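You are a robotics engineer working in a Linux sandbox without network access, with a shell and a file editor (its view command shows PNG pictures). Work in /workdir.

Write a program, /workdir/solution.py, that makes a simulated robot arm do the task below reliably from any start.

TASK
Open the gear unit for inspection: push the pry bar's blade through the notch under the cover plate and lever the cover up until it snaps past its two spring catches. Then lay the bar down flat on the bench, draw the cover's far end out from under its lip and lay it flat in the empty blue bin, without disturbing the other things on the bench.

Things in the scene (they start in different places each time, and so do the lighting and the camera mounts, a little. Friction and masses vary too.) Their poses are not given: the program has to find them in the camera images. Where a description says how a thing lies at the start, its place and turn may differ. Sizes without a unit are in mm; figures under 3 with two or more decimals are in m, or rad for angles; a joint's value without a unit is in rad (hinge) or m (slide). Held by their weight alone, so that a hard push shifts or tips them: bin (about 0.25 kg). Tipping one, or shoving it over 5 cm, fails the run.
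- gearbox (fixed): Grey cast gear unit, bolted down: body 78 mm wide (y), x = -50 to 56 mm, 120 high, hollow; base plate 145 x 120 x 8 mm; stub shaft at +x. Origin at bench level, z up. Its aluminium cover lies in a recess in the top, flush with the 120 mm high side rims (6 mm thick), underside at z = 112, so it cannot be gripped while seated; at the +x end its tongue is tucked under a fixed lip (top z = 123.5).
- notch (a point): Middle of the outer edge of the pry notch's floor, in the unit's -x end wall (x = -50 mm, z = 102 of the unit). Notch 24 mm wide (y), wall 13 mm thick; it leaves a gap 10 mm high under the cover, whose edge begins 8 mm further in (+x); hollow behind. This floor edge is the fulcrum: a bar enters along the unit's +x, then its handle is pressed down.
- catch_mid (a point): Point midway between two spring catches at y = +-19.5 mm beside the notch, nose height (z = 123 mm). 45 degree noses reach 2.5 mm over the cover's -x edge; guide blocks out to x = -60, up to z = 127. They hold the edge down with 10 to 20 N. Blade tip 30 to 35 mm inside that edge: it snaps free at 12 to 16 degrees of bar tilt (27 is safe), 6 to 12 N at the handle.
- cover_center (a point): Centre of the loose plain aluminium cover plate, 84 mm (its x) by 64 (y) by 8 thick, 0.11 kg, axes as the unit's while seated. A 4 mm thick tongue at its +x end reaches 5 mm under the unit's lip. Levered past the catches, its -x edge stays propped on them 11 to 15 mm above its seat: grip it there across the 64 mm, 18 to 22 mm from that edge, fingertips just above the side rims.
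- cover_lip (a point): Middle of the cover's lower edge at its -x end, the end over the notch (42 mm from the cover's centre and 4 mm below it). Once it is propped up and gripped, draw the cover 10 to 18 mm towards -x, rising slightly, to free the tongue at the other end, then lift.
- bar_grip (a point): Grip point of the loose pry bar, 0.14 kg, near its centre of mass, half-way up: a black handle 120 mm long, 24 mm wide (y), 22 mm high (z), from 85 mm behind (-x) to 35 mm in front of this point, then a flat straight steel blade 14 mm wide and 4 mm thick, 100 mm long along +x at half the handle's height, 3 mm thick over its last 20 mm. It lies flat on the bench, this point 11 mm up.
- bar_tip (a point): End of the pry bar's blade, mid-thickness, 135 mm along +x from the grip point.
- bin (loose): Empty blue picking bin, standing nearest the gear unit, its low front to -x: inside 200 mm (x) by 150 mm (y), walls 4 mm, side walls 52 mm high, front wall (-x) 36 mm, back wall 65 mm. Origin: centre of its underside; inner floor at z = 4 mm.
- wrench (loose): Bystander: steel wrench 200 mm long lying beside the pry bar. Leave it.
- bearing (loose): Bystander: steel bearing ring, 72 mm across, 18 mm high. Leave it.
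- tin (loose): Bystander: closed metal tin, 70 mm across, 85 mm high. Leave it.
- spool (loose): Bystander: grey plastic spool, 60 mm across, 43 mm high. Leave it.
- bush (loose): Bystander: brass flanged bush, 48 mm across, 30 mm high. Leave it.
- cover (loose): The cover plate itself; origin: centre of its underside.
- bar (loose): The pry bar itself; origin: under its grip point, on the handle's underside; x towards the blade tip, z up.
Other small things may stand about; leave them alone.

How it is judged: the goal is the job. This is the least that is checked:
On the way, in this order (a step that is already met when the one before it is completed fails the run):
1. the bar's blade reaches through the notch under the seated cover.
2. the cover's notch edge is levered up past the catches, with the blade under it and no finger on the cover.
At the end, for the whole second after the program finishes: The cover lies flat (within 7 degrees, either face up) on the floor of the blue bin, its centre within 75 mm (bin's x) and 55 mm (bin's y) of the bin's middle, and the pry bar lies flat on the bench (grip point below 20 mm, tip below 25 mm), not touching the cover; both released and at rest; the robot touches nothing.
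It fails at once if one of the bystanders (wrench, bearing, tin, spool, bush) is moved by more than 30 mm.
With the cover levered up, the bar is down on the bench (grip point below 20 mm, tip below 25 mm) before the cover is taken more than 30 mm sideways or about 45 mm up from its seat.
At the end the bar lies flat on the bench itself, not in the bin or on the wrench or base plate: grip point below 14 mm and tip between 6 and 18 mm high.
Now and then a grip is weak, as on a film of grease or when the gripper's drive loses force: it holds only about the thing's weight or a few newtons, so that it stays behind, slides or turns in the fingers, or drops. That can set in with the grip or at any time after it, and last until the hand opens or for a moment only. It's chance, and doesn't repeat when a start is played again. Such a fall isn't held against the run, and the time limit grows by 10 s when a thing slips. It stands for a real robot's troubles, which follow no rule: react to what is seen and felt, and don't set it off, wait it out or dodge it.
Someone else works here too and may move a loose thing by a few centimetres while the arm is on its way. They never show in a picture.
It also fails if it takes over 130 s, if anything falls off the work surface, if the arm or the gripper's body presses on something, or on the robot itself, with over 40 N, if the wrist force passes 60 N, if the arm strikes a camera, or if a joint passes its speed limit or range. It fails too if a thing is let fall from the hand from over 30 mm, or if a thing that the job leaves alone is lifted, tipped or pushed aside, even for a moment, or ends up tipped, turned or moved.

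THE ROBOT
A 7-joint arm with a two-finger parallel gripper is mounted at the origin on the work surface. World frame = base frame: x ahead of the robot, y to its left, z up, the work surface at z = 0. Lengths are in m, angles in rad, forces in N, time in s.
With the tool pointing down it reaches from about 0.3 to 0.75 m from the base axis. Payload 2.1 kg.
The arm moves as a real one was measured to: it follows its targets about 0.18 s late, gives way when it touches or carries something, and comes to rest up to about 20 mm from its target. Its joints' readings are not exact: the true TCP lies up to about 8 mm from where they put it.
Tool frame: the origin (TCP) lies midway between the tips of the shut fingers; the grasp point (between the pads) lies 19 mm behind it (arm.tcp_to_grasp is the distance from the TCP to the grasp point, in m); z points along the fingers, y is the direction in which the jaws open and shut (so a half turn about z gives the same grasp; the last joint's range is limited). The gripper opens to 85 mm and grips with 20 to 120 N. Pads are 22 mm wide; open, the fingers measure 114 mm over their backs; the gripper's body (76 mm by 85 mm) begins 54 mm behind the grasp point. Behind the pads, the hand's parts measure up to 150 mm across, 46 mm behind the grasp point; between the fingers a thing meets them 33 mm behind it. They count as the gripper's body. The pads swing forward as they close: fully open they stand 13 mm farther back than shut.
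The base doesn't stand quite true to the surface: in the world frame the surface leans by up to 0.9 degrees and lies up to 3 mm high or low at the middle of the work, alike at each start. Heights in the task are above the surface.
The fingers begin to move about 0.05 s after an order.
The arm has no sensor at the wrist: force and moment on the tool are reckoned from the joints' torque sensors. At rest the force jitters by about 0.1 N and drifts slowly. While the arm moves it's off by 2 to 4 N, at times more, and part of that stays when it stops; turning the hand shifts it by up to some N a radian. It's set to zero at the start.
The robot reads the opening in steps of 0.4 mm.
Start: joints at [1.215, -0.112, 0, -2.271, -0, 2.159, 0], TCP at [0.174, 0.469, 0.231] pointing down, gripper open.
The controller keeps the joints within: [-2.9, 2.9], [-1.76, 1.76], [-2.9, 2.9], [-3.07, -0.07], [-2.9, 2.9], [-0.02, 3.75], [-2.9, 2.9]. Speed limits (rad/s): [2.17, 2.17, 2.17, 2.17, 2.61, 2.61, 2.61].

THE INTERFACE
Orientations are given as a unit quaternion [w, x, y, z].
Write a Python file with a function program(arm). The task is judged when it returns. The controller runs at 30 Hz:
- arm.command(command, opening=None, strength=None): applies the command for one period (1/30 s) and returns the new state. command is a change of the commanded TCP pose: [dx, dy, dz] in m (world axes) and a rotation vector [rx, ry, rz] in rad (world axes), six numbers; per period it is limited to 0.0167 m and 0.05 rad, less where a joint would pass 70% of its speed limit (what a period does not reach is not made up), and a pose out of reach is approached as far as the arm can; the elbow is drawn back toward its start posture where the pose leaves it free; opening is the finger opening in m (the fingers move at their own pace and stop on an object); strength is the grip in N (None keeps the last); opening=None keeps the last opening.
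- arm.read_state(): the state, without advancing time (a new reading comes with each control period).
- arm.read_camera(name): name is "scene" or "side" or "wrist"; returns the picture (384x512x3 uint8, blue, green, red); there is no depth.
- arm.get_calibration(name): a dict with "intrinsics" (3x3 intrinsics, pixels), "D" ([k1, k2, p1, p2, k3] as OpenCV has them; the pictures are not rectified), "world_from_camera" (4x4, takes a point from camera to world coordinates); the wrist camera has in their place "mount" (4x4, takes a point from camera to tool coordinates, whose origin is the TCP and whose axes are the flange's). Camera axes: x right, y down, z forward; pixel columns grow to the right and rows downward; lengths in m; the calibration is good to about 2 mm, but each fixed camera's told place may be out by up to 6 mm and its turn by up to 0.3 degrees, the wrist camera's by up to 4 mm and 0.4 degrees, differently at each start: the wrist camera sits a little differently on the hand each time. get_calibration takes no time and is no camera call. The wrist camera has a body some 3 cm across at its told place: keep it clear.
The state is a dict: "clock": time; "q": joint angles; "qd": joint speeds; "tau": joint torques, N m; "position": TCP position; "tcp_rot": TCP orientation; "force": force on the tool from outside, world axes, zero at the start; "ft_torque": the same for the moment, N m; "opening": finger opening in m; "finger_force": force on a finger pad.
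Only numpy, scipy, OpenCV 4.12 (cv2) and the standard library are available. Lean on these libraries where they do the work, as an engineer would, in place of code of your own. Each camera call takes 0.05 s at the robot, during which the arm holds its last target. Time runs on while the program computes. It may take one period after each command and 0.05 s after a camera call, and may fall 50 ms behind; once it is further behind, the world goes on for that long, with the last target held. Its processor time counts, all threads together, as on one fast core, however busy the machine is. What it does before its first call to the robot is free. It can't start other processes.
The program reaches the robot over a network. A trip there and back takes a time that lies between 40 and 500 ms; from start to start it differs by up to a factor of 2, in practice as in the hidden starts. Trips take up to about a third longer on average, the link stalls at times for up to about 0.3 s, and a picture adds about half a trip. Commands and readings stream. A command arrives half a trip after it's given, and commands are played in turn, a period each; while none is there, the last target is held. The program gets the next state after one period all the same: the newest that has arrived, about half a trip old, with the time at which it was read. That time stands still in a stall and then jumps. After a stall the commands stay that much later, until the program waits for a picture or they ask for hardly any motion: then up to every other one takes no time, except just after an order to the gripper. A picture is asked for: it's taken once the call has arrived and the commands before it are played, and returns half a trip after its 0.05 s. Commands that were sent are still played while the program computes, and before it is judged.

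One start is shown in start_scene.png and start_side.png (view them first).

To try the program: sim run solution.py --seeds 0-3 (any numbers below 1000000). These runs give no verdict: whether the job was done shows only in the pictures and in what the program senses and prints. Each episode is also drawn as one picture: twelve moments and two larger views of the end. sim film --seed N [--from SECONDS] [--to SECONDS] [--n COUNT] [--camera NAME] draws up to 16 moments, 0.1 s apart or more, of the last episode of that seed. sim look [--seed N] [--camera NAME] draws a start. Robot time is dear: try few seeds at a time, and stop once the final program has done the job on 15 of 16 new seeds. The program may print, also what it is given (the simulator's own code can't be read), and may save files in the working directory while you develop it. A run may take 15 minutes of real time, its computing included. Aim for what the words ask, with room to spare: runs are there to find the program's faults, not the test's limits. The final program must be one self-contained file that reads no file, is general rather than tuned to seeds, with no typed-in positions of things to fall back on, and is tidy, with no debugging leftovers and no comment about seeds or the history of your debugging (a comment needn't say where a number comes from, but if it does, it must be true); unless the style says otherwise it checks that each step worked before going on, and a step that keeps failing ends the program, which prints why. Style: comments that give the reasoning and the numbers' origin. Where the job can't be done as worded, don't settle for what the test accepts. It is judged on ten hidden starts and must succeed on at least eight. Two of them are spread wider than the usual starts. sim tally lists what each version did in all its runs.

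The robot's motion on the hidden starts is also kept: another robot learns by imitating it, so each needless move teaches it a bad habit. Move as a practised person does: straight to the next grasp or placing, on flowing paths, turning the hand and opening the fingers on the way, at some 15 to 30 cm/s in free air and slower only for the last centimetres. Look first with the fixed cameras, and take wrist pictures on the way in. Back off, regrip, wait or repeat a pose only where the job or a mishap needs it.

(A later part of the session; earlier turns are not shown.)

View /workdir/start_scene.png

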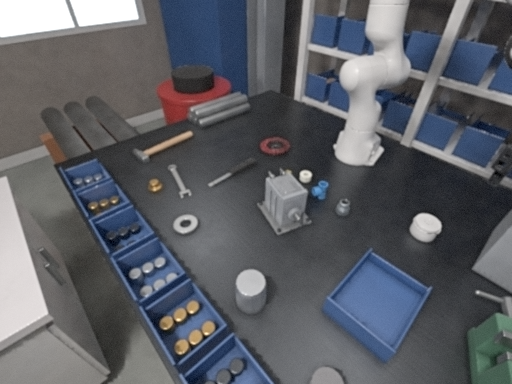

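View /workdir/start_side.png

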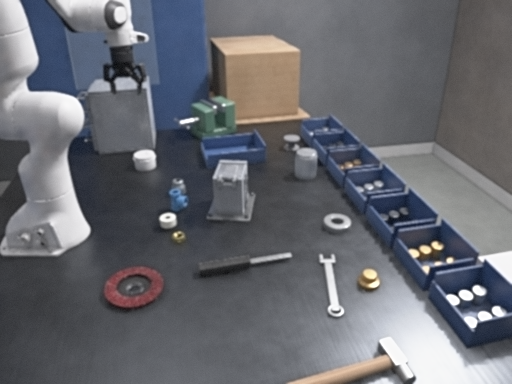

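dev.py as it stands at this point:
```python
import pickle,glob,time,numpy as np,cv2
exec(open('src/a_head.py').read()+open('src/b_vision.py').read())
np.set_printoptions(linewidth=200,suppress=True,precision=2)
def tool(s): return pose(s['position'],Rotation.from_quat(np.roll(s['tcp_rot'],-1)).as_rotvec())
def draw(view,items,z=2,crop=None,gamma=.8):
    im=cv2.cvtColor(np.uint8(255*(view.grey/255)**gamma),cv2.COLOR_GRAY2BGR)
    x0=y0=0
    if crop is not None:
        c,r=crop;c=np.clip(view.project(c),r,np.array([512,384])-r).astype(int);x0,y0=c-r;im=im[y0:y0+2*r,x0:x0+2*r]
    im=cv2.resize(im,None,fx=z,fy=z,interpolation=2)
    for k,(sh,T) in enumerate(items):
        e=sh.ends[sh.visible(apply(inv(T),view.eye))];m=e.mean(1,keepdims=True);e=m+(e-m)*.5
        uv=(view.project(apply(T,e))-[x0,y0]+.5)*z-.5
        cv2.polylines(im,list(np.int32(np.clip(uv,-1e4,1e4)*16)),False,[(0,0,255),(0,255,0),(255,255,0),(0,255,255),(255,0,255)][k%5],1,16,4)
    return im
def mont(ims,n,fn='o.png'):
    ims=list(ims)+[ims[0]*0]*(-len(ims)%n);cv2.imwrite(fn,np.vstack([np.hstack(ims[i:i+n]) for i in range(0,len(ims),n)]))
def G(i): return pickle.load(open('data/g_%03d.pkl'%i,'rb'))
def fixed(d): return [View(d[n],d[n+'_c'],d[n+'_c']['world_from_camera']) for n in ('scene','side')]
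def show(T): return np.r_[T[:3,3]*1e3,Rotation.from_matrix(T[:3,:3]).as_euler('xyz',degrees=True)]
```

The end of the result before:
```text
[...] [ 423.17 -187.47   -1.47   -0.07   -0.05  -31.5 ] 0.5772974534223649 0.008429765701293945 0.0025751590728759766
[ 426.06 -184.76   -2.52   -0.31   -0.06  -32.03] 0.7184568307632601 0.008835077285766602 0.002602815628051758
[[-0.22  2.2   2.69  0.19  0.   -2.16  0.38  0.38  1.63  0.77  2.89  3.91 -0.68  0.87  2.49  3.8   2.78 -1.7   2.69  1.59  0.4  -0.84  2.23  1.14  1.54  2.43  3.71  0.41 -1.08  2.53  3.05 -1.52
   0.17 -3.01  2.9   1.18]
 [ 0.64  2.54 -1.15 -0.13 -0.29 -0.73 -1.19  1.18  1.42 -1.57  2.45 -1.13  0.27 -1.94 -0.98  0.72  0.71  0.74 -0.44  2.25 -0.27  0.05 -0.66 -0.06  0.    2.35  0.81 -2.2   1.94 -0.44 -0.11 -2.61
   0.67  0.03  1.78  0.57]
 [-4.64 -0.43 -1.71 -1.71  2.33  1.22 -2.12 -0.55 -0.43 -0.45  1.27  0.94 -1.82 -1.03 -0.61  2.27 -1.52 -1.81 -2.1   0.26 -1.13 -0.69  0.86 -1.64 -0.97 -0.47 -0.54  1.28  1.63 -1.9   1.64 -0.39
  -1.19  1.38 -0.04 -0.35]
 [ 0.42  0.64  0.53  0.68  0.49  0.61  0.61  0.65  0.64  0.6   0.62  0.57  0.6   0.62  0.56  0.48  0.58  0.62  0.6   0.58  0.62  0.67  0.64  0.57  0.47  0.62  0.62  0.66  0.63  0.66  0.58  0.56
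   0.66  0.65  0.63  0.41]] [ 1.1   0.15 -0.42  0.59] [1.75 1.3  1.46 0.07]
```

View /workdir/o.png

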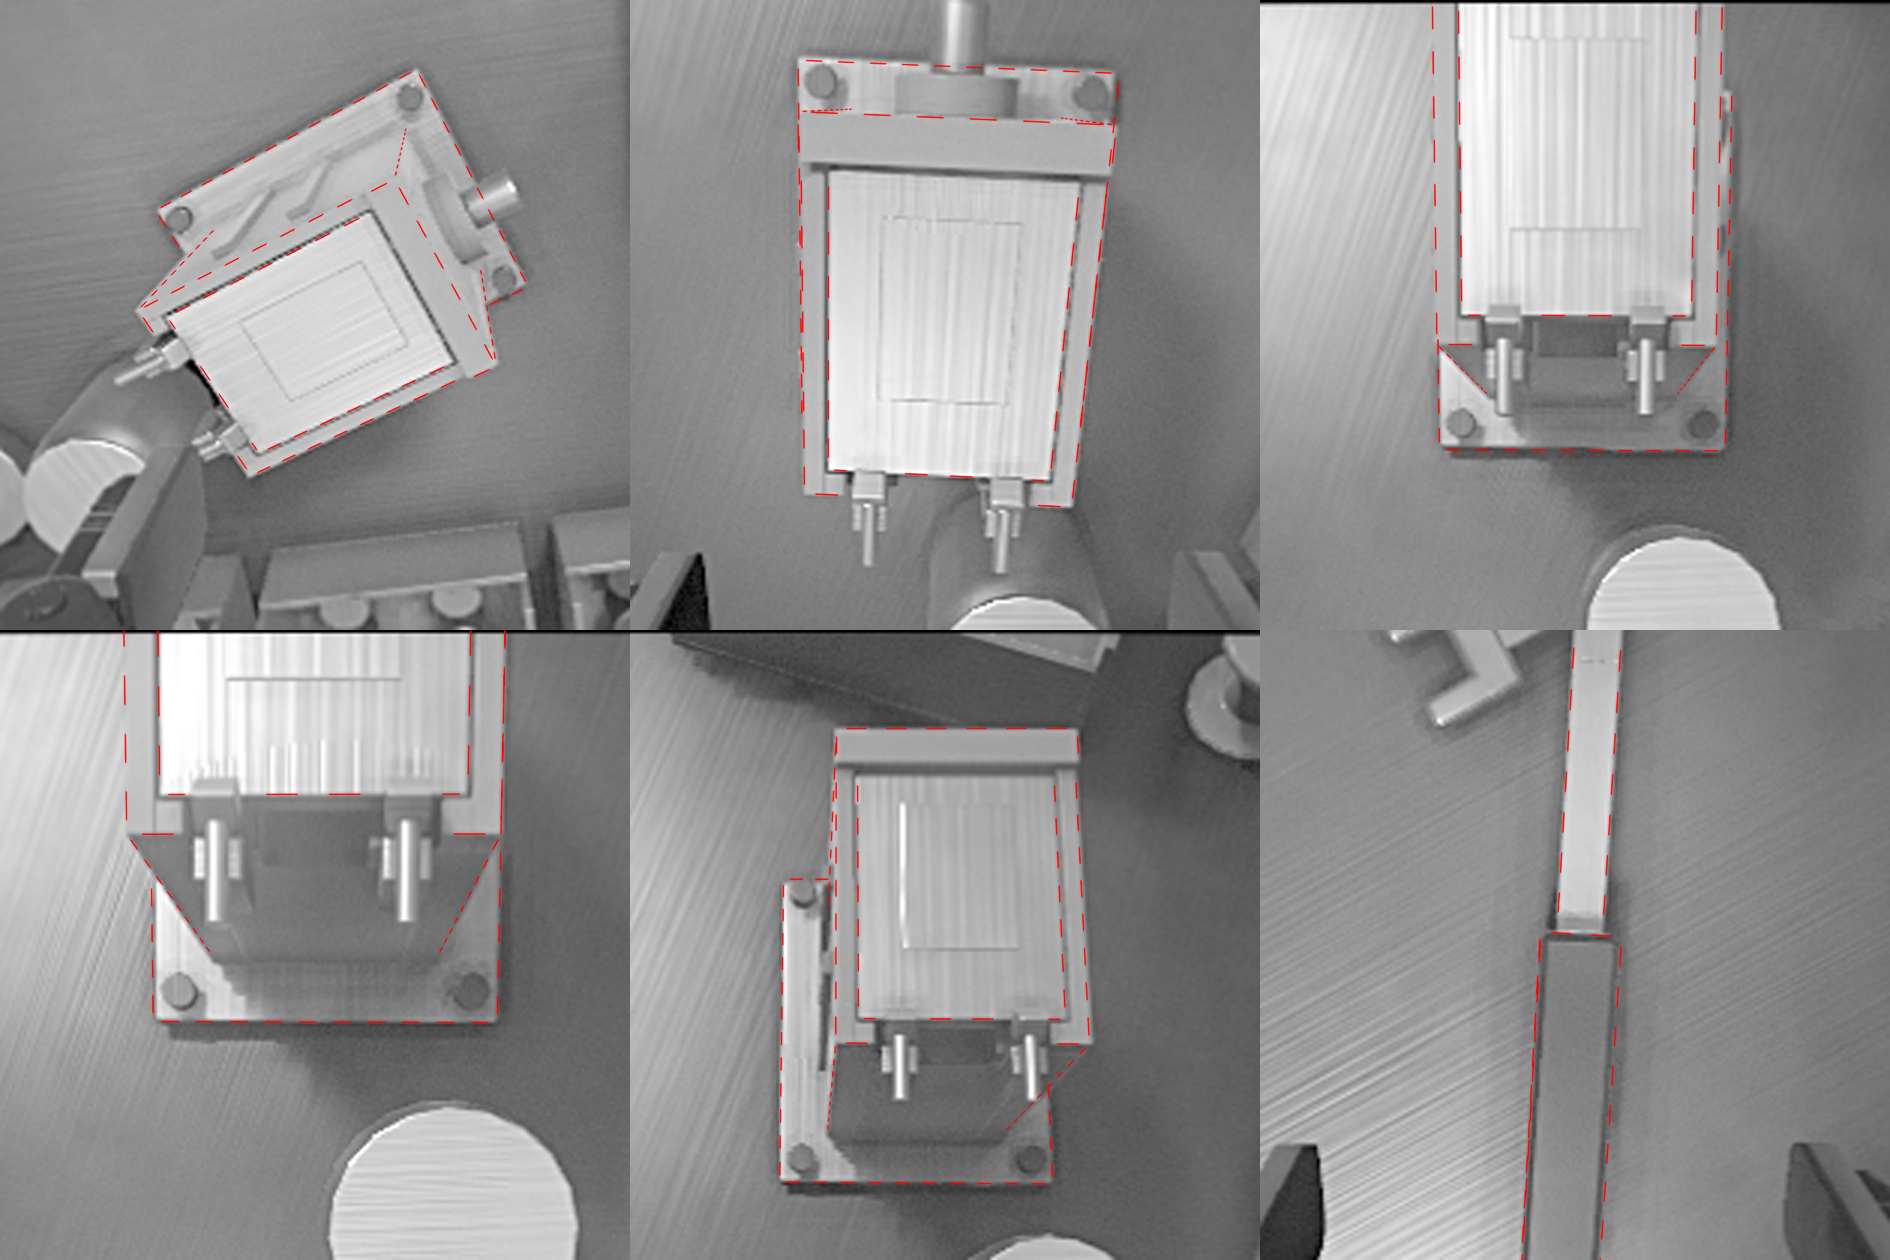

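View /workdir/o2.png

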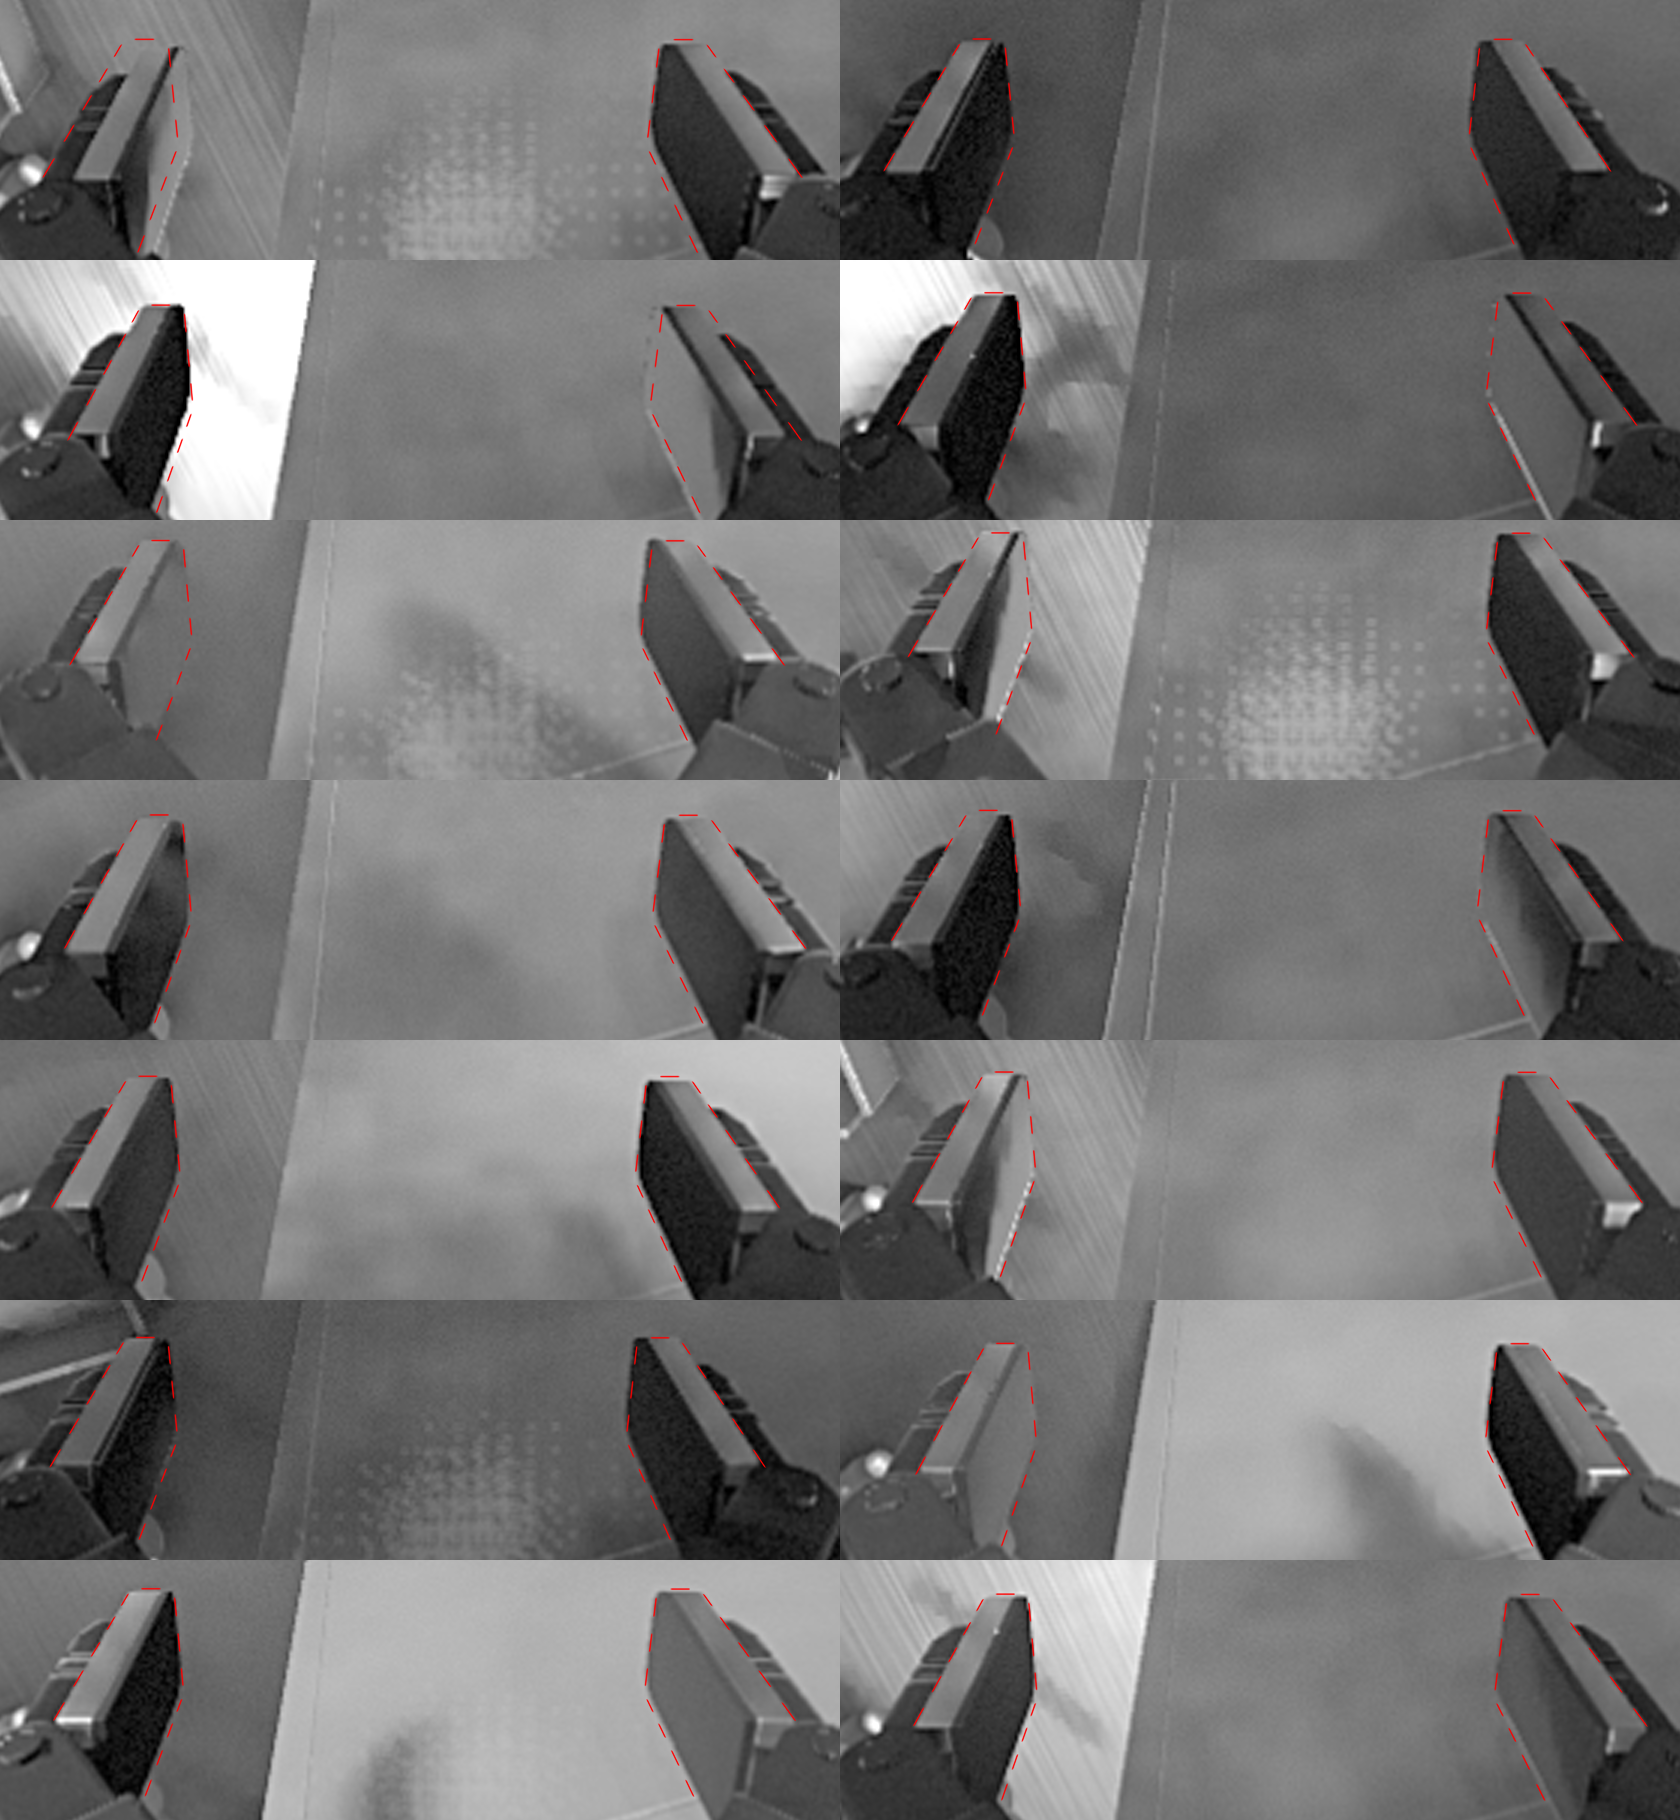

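```bash
cd /workdir; cat > t2.py <<'E'
from dev import *
import itertools
acc=0;acc2=0;X=[]
for i in range(36):
    d=G(i);c=d['wrist_c'];v=View(d['wrist'],c,c['mount'])
    T,s=max((fit([v],PADS,shift(*np.array(o)*MM),[3,3,3,0,0,0],(4,3,2,2)) for o in itertools.product((-2,0,2),repeat=3)),key=lambda r:r[1]);X.append([*show(T)[:3],s])
    # warp through the plane x=-11
    def H(T): return v.K@(inv(v.camera)@T@shift(-.008))[:3,[1,2,3]]
    w=cv2.warpPerspective(v.image[...,0],H(T)@np.linalg.inv(H(np.eye(4)))@np.array([[1/5,0,90],[0,1/5,235],[0,0,1]]),(1800,745),flags=cv2.INTER_CUBIC|cv2.WARP_INVERSE_MAP)
    acc=acc+w;acc2=acc2+np.minimum(np.hypot(cv2.Sobel(w,-1,1,0),cv2.Sobel(w,-1,0,1)),.5)
X=np.array(X);print(X.mean(0),X.std(0))
im=np.vstack([cv2.normalize(a,None,0,255,cv2.NORM_MINMAX) for a in (acc,acc2)]).astype('u1');im=cv2.cvtColor(im,8)
cv2.polylines(im,list(np.int32(((v.project(PADS.ends)-[90,235])*5+[0,745])*16)),False,(0,0,255),1,16,4)
cv2.imwrite('o.png',im)
log,pics=pickle.load(open('data/exp1.pkl','rb'))
for k in (1,2,3,4,5):
    n,im,a,b,c=pics[k];v=View(im,c,tool(b)@shift(*-X[1,:3]*MM)@c['mount']);t=time.time()
    T=search([v],GEARBOX,shift(.656,.156)@turn(110*DEG),(.025,.025),np.arange(-10,11,2.5)*DEG,.0015)[0];t1=time.time()
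    T,s=fit([v],GEARBOX,T,[5,5,8,1,1,3]);print(show(T),s, show(T@shift(-.05,0,.102))[:3],(a['position']-b['position'])*1e3)
E
python3 t2.py
```

View /workdir/o.png

```text
[ 0.83  0.22 -0.4   0.62] [1.91 1.53 1.47 0.04]
[646.95 154.94   5.32  -1.05  -0.78 108.92] 0.5804357551945672 [661.84 105.72 106.61] [-0.06 -4.19 -0.15]
[646.87 156.72   5.87  -1.16  -0.22 108.86] 0.6708032293195151 [661.2  108.37 107.66] [-0.49 -3.18 -0.05]
[644.18 155.63   3.78  -0.09  -0.28 109.06] 0.6111232319056246 [660.52 107.84 105.53] [-1.35 -5.31 -1.16]
[643.57 156.14   3.71   0.03  -0.57 108.99] 0.6302107678077542 [660.22 107.92 105.2 ] [-1.13 -0.48 -1.66]
[642.48 154.93  -0.33   0.09  -0.26 108.92] 0.6692945795879792 [658.99 107.25 101.44] [ 0.9  -2.06  0.27]
```

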